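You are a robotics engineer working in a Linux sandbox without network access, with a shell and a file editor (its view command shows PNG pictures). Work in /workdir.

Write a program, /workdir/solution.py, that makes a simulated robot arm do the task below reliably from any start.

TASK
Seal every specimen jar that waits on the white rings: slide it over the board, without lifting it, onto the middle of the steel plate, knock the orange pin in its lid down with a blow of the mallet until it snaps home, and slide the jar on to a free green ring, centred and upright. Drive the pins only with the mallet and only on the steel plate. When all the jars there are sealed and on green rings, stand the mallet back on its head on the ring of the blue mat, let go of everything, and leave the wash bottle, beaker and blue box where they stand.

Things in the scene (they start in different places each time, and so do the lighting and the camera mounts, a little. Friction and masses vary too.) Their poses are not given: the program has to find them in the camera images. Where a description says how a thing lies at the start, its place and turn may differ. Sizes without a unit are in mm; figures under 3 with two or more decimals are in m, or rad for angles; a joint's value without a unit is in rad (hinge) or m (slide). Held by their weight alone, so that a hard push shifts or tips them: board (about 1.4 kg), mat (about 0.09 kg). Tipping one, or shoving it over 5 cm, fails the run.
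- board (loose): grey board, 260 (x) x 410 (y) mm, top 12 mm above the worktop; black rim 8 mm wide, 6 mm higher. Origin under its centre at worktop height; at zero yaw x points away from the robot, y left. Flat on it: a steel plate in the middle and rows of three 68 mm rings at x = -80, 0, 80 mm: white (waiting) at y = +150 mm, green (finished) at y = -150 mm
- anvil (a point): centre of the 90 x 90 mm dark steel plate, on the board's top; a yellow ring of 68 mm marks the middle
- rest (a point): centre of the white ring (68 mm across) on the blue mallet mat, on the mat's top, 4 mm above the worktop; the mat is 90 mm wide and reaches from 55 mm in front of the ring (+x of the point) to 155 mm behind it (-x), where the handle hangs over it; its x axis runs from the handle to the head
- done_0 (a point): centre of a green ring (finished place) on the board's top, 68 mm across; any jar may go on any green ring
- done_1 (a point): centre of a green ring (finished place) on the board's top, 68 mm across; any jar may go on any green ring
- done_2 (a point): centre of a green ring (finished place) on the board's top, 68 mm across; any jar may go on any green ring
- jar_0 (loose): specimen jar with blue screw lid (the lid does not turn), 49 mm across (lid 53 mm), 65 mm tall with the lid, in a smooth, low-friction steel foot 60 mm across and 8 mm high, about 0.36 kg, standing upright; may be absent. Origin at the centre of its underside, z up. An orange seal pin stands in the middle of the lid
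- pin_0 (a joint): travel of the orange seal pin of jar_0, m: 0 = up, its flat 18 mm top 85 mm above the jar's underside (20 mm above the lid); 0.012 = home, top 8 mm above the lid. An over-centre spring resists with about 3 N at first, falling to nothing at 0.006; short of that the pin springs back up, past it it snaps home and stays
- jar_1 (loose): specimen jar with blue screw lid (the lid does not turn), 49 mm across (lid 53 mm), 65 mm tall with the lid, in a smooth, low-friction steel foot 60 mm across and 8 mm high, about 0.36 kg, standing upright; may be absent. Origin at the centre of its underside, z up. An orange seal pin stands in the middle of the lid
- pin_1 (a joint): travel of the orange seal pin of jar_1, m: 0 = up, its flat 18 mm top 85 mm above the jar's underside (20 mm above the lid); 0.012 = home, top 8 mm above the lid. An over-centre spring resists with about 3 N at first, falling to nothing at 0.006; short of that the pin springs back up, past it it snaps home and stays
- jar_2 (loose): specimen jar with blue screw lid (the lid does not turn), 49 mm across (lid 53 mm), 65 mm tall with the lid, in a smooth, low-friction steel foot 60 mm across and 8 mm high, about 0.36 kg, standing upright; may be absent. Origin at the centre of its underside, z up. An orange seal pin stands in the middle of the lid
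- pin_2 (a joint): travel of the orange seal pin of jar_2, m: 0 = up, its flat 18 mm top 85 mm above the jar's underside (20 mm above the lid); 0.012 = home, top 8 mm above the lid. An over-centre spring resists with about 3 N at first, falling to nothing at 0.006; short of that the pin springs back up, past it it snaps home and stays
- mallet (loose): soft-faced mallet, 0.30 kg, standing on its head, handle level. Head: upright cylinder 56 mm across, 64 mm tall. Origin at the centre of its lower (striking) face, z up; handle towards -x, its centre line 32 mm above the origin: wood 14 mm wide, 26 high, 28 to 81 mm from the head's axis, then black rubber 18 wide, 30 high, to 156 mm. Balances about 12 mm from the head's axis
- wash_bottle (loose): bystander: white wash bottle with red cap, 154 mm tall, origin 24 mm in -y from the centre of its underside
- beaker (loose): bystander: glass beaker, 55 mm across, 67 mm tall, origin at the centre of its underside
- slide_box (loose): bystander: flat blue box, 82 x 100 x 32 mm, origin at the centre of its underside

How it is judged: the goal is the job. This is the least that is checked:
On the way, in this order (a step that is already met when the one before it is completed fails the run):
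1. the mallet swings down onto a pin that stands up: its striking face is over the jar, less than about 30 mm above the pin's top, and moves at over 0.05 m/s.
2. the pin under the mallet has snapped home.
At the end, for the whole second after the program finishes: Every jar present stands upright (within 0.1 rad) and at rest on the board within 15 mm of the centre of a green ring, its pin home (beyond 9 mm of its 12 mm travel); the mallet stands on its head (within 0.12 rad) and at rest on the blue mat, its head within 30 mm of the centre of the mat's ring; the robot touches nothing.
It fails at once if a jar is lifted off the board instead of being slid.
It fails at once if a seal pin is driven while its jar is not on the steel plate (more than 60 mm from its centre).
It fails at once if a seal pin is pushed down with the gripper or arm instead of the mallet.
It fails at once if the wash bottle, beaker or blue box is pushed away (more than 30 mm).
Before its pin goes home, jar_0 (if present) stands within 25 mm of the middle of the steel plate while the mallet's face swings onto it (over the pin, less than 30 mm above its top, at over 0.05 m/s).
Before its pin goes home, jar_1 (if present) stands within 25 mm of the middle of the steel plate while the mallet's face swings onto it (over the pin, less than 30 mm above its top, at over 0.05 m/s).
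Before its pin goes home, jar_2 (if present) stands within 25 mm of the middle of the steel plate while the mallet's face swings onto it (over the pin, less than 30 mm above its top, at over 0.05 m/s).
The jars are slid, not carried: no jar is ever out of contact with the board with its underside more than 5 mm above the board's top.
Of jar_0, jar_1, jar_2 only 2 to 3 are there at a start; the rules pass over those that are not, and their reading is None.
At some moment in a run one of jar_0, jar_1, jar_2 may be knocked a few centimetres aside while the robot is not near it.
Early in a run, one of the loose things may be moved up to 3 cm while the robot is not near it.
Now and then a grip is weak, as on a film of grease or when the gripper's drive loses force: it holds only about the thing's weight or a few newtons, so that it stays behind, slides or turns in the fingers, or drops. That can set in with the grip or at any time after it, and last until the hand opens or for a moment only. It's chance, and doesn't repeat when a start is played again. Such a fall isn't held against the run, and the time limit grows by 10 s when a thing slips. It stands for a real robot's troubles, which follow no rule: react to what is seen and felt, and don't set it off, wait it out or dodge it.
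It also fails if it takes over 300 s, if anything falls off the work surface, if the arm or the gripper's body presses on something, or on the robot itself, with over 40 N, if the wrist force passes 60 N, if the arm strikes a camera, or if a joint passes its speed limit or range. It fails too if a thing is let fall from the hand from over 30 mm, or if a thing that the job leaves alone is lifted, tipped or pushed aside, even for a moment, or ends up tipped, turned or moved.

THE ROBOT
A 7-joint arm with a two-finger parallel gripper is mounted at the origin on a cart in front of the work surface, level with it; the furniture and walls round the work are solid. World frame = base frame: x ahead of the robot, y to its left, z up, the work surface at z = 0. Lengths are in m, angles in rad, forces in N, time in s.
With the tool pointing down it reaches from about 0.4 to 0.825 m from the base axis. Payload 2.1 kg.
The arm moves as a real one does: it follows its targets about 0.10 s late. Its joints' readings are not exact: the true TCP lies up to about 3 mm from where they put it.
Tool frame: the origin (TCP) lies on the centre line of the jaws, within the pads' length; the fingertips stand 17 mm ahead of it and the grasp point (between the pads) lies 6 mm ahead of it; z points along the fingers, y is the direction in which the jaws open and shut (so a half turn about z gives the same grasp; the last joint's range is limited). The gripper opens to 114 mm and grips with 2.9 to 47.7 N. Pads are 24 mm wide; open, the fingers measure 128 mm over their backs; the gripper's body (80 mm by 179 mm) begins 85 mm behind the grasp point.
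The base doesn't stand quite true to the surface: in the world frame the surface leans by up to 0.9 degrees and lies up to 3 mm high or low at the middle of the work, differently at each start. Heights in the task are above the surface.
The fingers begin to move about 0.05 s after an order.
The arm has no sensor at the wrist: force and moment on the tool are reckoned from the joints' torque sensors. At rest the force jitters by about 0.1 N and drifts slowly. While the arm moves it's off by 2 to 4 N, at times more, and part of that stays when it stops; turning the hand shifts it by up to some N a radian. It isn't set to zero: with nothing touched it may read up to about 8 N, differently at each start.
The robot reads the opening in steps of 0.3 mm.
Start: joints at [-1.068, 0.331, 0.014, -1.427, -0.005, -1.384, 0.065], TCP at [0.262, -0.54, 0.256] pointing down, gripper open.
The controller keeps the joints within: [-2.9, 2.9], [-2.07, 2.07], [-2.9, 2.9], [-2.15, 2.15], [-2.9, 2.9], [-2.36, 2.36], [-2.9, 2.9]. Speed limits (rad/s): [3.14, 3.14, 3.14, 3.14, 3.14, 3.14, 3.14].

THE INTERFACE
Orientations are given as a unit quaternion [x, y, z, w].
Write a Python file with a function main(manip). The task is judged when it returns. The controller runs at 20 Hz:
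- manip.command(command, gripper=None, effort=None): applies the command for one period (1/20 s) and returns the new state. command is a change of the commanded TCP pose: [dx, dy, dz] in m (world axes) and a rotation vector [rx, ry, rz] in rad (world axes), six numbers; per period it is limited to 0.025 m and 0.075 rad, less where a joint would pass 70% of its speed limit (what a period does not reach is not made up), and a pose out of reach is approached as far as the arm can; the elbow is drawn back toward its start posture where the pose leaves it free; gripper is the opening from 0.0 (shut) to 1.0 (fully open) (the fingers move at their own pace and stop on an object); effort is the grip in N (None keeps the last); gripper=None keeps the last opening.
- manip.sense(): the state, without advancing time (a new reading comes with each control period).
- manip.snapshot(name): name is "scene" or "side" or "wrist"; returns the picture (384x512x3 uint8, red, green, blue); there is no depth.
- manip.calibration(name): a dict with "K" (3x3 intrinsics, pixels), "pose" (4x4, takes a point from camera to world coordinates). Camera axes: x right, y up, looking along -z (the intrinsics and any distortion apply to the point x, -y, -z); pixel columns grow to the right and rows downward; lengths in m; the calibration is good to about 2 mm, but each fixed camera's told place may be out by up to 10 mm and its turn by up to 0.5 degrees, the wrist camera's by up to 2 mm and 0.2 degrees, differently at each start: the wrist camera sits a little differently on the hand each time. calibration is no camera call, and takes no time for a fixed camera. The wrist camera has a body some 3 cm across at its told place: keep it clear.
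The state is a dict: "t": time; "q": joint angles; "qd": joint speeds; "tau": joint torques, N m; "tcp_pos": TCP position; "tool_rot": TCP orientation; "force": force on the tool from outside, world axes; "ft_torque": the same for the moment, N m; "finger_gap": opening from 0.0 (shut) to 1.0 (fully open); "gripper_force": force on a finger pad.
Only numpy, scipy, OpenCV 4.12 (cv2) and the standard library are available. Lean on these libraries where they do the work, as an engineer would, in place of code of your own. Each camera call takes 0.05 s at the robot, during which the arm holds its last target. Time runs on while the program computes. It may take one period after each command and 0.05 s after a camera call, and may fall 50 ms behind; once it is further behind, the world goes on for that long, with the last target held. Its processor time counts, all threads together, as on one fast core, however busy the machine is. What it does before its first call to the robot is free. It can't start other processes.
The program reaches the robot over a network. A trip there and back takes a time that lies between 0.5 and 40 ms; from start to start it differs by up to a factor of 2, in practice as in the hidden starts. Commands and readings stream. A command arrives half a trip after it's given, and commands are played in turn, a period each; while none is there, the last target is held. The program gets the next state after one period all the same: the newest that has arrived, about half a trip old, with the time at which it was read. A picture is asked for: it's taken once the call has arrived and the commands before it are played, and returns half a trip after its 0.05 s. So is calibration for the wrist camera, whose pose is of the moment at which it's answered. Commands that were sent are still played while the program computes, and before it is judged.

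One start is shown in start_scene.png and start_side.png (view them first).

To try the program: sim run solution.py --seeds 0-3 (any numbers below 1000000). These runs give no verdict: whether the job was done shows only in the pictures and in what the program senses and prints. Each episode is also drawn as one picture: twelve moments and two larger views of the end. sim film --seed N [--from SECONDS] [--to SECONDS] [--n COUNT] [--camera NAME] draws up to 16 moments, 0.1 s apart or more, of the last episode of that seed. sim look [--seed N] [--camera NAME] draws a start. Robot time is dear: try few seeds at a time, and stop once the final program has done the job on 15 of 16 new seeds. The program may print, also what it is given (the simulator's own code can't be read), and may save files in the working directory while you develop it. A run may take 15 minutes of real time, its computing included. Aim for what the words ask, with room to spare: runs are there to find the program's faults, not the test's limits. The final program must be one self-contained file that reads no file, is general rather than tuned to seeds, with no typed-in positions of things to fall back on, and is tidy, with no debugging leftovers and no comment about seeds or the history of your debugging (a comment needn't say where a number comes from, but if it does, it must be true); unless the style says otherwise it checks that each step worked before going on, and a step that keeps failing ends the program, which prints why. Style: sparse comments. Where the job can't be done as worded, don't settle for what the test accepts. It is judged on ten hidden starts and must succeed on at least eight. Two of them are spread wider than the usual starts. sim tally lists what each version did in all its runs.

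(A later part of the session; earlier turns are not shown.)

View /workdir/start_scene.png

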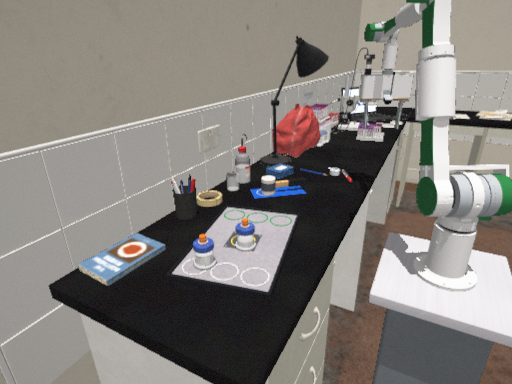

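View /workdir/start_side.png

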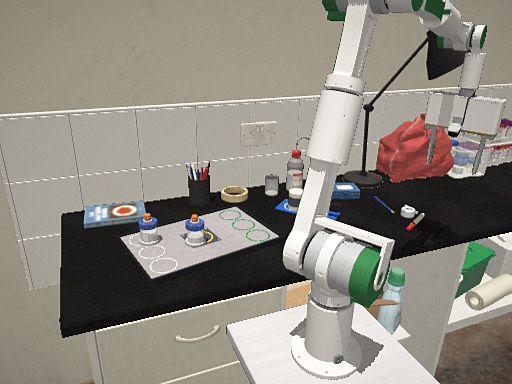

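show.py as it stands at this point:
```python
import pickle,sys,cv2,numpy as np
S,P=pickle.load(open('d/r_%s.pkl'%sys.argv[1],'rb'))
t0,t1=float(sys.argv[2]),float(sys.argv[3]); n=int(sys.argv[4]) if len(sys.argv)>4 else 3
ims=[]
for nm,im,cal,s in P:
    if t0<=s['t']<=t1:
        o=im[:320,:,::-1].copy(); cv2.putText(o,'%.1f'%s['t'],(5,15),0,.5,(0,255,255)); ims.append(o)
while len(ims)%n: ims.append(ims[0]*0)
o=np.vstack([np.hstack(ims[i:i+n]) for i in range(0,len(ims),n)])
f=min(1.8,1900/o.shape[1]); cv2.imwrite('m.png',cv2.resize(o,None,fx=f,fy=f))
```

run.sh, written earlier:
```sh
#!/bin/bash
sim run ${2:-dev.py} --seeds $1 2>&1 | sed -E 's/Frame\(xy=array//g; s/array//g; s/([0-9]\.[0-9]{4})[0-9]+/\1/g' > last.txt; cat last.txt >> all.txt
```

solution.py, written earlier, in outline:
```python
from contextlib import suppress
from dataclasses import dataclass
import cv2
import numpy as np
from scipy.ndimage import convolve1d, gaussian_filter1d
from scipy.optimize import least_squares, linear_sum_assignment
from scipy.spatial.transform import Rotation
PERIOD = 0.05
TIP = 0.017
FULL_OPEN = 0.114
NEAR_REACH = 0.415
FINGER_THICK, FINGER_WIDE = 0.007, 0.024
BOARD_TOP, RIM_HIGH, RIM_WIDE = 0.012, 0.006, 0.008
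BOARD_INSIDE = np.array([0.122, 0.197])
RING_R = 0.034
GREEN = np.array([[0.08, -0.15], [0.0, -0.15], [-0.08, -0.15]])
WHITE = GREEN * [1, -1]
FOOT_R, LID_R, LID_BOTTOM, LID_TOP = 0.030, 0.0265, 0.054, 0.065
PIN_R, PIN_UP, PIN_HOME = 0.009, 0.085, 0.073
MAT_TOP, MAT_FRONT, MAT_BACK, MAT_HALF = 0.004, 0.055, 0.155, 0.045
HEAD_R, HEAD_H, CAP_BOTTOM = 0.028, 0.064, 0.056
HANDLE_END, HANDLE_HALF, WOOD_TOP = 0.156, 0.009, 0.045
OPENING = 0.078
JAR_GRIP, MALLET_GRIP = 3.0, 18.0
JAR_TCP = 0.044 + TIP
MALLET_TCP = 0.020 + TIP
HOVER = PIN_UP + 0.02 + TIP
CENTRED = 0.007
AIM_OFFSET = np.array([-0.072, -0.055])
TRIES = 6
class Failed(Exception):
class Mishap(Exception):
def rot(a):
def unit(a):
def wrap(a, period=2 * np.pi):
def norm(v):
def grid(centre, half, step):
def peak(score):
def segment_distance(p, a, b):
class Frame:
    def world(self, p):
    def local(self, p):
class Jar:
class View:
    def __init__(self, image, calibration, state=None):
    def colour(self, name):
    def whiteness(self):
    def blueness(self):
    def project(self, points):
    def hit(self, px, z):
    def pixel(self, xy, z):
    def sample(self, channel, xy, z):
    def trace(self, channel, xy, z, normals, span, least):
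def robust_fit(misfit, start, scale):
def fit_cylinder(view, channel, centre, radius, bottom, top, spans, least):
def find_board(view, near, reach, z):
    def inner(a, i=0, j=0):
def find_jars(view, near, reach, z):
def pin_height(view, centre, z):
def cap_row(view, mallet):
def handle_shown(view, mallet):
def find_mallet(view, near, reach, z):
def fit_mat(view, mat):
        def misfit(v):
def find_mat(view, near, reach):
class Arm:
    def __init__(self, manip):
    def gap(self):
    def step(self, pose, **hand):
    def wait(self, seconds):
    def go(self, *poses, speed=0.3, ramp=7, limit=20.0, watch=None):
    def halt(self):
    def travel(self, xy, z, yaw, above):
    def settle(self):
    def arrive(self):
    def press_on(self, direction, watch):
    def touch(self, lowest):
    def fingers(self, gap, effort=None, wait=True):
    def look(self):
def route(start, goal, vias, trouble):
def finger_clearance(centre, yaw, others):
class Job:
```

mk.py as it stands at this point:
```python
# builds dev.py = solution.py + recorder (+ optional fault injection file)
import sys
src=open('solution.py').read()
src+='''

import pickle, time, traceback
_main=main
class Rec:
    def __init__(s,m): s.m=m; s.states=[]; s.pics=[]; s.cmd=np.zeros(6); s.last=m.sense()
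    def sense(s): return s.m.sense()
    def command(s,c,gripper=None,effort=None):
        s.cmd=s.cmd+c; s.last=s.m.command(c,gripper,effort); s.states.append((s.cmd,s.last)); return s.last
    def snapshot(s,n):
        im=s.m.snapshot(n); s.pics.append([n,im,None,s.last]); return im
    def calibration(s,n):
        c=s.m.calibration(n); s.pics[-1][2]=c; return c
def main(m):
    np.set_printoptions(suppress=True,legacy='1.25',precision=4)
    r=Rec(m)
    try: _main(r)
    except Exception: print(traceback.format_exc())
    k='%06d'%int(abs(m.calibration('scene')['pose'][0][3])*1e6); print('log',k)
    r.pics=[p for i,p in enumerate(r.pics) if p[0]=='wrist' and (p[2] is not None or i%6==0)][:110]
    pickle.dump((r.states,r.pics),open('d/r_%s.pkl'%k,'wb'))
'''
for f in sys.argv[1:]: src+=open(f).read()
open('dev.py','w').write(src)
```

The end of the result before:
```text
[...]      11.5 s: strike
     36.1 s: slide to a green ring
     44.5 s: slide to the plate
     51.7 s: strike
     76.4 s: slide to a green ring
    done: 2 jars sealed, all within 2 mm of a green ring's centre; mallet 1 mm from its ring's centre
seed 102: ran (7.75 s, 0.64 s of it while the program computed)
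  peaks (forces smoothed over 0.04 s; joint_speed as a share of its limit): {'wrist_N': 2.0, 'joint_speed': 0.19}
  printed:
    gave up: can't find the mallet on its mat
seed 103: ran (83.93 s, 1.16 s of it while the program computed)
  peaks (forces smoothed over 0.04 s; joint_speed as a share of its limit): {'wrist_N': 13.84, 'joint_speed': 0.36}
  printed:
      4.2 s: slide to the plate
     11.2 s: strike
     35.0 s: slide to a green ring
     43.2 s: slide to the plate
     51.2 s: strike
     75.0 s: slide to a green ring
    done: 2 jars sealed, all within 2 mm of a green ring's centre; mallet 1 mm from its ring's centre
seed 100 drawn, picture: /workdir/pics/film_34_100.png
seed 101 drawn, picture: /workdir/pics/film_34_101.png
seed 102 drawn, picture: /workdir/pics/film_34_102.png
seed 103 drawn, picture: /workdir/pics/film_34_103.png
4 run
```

```bash
cd /workdir; cat > i.py <<'E'

def _run(self):
    self.survey()
Job.run=_run
def _main(m):
    try: Job(m).run()
    except Failed as e: print(e)
E
python3 mk.py i.py; ./run.sh 102; cat last.txt; k=$(grep -o 'log [0-9]*' last.txt | cut -c5-); python3 show.py $k 0 10 2; cat > t7.py <<E
from solution import *
import pickle
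S,P=pickle.load(open('d/r_$k.pkl','rb'))
for n,im,cal,s in P:
    v=View(im,cal,s); b=find_board(v,v.eye[:2],.3,.012); m=find_mallet(v,v.eye[:2],.5,.004); print(b,m,m and find_mat(v,m,.07))
E
python3 t7.py
```

View /workdir/m.png

```text
seed 102: ran (7.73 s, 0.62 s of it while the program computed)
  peaks (forces smoothed over 0.04 s; joint_speed as a share of its limit): {'wrist_N': 2.0, 'joint_speed': 0.19}
  printed:
    can't find the mallet on its mat
    log 099934
seed 102 drawn, picture: /workdir/pics/film_35_102.png
1 run
Frame(xy=array([0.55405534, 0.05123359]), z=np.float64(0.009342487621156874), yaw=np.float64(-0.053558255679011325)) Frame(xy=array([ 0.46648869, -0.38086905]), z=0.004, yaw=np.float64(-1.4499669705786027)) None
Frame(xy=array([0.55289228, 0.05041791]), z=np.float64(0.00905704976994299), yaw=np.float64(-0.053636038301961356)) Frame(xy=array([ 0.4653228 , -0.38449905]), z=0.004, yaw=np.float64(-1.4687889294766494)) None
Frame(xy=array([0.55494713, 0.05226719]), z=np.float64(0.009000465798258852), yaw=np.float64(-0.05260975412045737)) Frame(xy=array([ 0.46739567, -0.37726249]), z=0.004, yaw=np.float64(-1.463370849433868)) None
```

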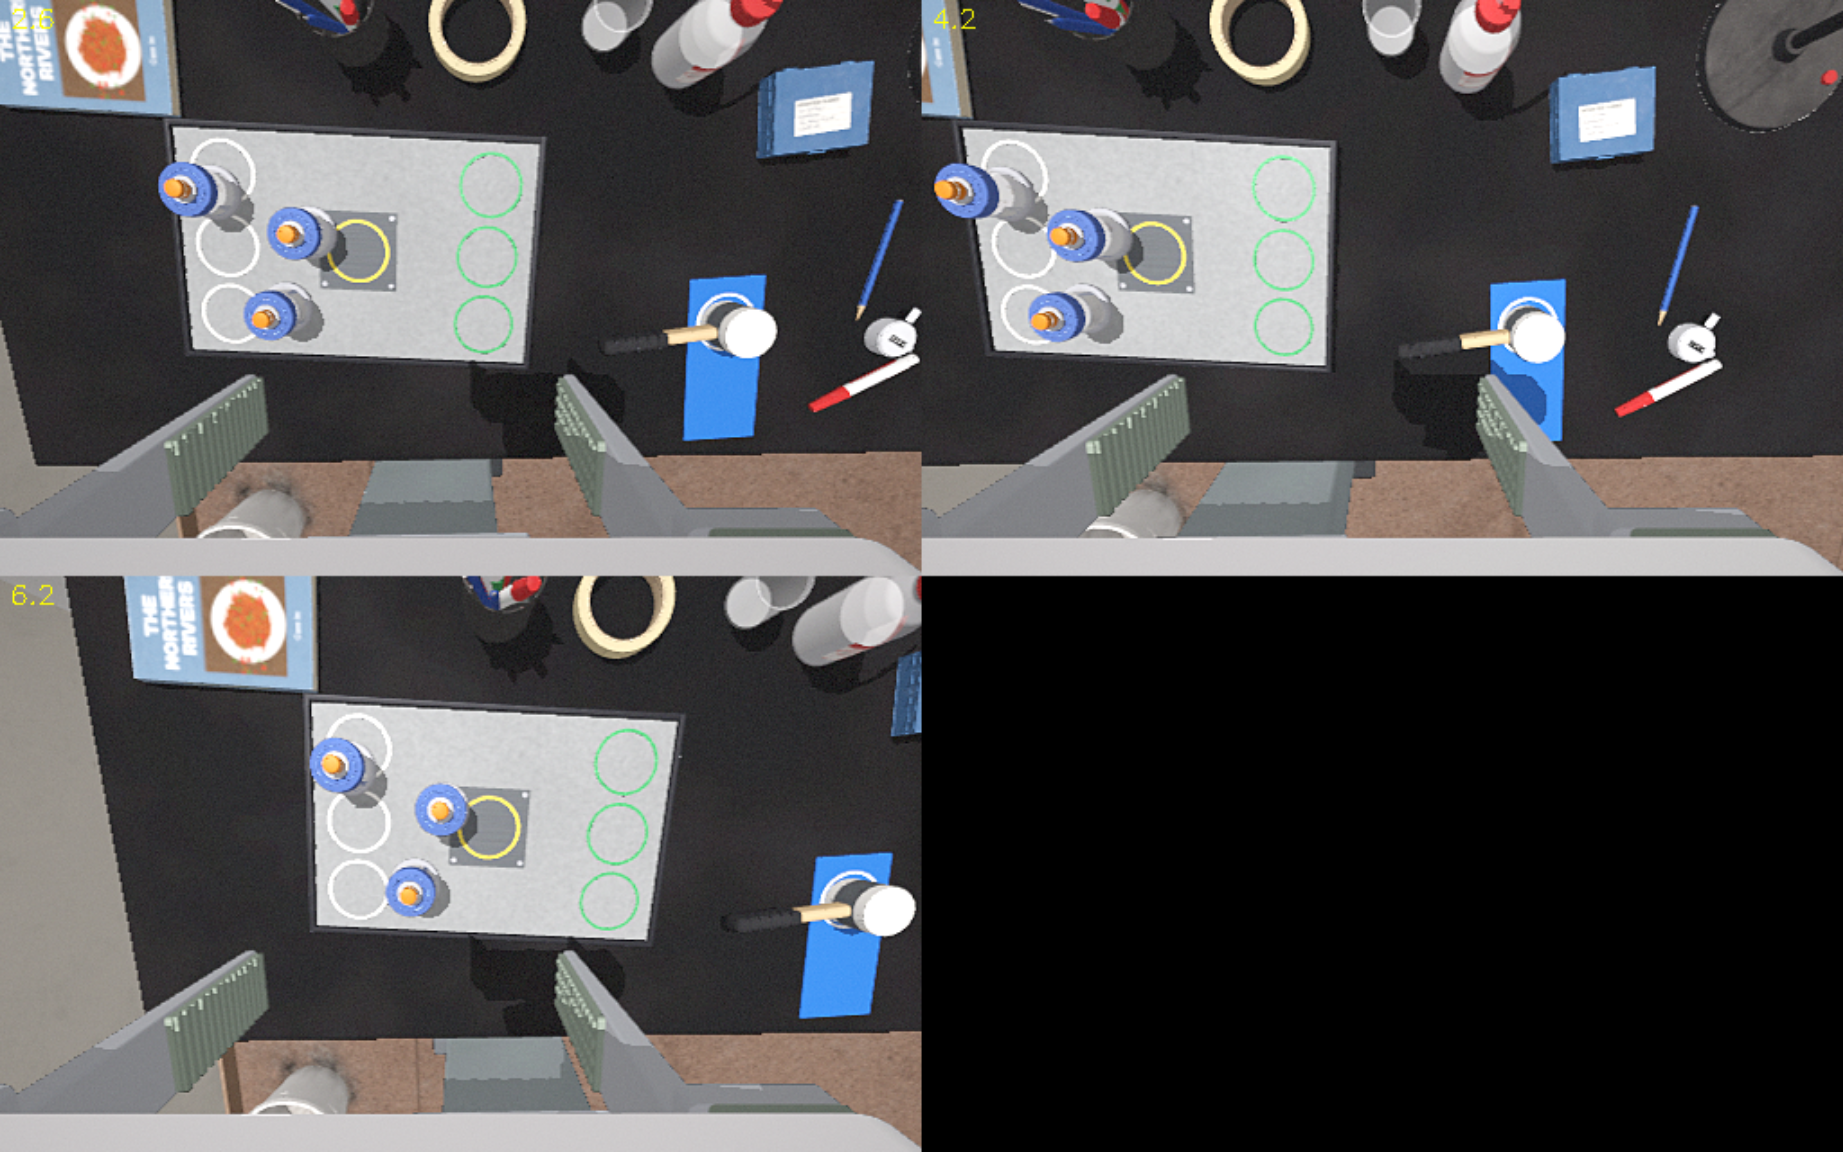

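```bash
cd /workdir; mkdir -p lk; for s in $(seq 200 271); do f=$(sim look --seed $s | sed 's/picture: //'); mv $f lk/$s.png; done; python3 - <<'E'
import cv2,numpy as np
for k,a in enumerate((200,236)):
    ims=[]
    for s in range(a,a+36):
        o=cv2.resize(cv2.imread(f'lk/{s}.png')[130:310,150:390],None,fx=1.35,fy=1.35,interpolation=cv2.INTER_CUBIC); cv2.putText(o,str(s),(3,14),0,.5,(0,255,255)); ims.append(o)
    cv2.imwrite(f'm{k}.png',np.vstack([np.hstack(ims[i:i+6]) for i in range(0,36,6)]))
E
```

View /workdir/m0.png

View /workdir/m1.png

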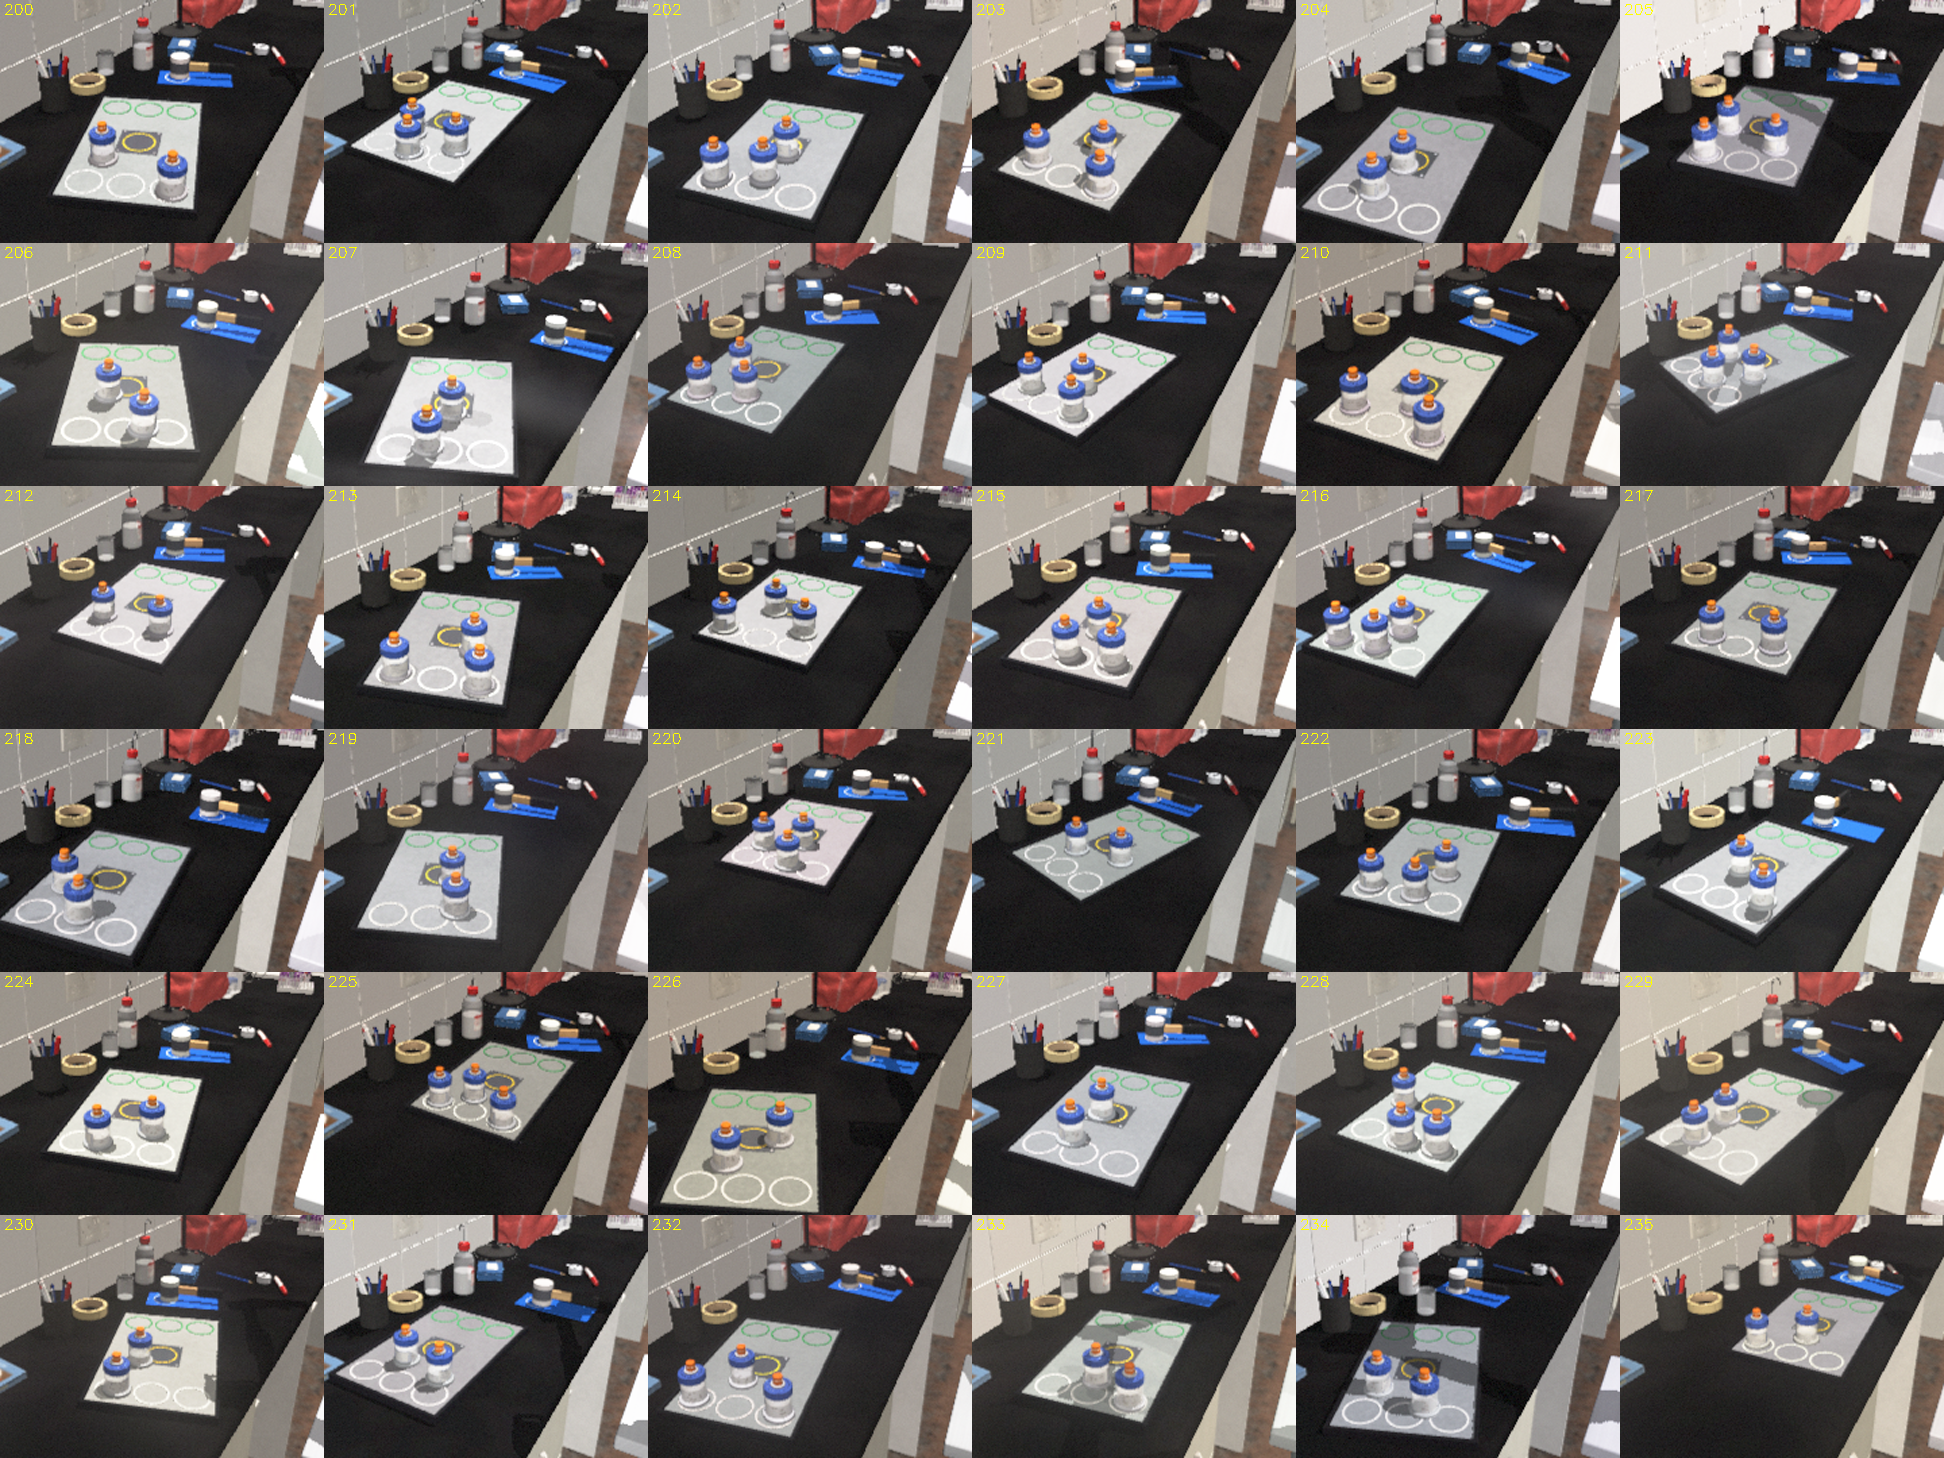

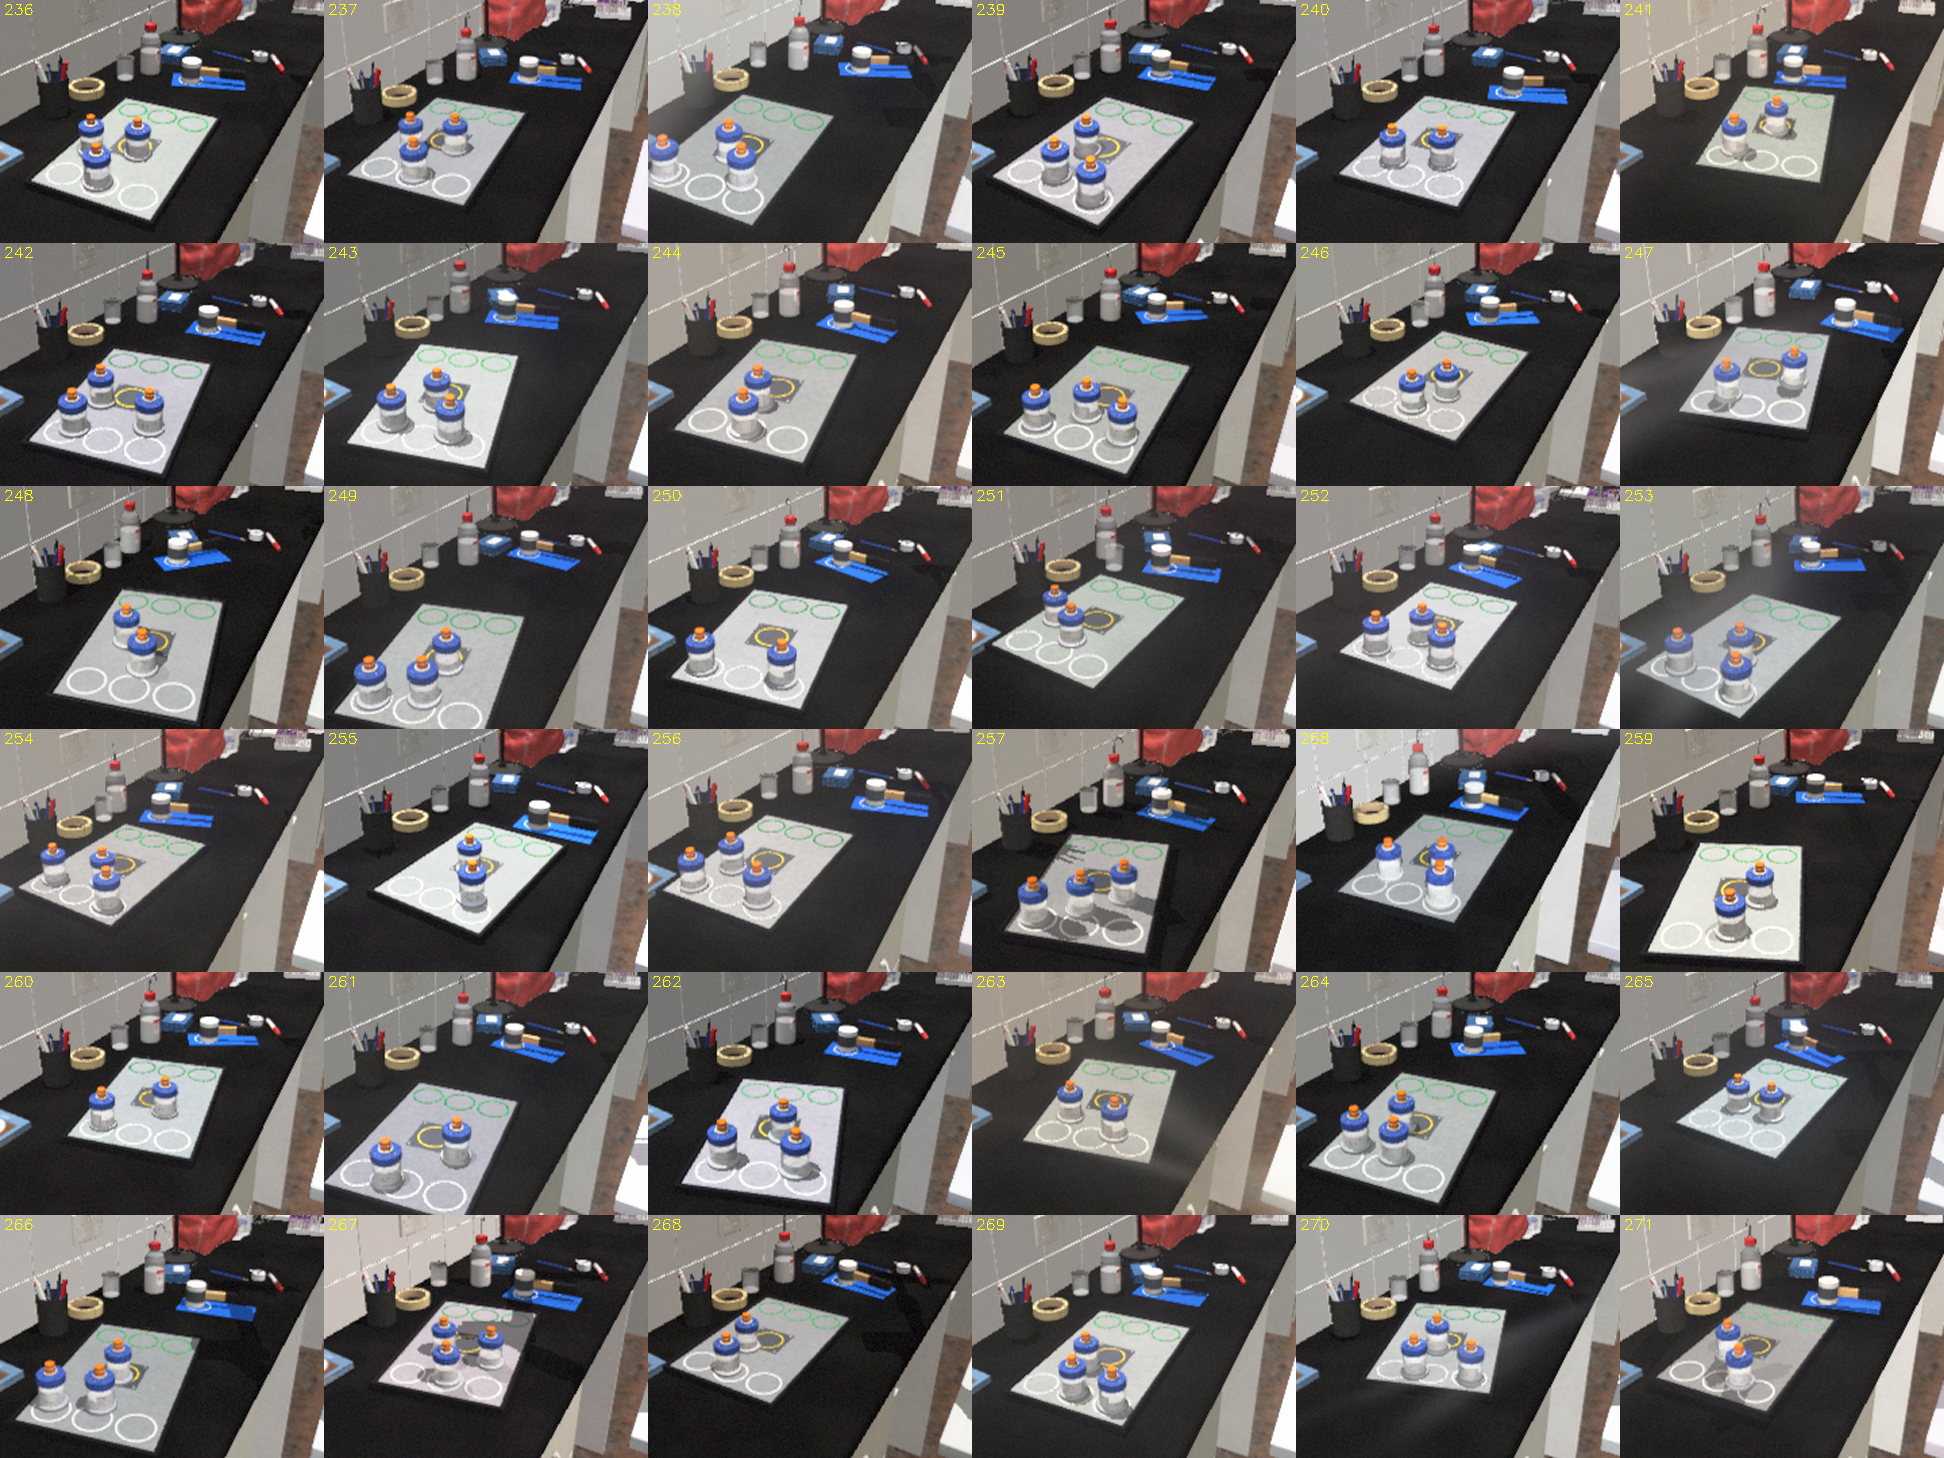

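```bash
cd /workdir; cat > i.py <<'E'

def _main(m):
    a=Arm(m); a.travel((0.52,-0.05),0.42,0.0,0.2); a.look()
E
python3 mk.py i.py; ./run.sh 203,223,234,251,246,255,229,254,253; python3 - <<'E'
import pickle,cv2,numpy as np,re
t=open('last.txt').read(); ims=[]
for sd,k in re.findall(r'seed (\d+): ran.*?log (\d+)',t,re.S):
    S,P=pickle.load(open('d/r_%s.pkl'%k,'rb')); o=P[0][1][:300,:,::-1].copy(); cv2.putText(o,sd+' '+k,(3,290),0,.5,(0,255,255)); ims.append(o)
cv2.imwrite('m.png',cv2.resize(np.vstack([np.hstack(ims[i:i+3]) for i in (0,3,6)]),None,fx=1.25,fy=1.25))
E
```

View /workdir/m.png

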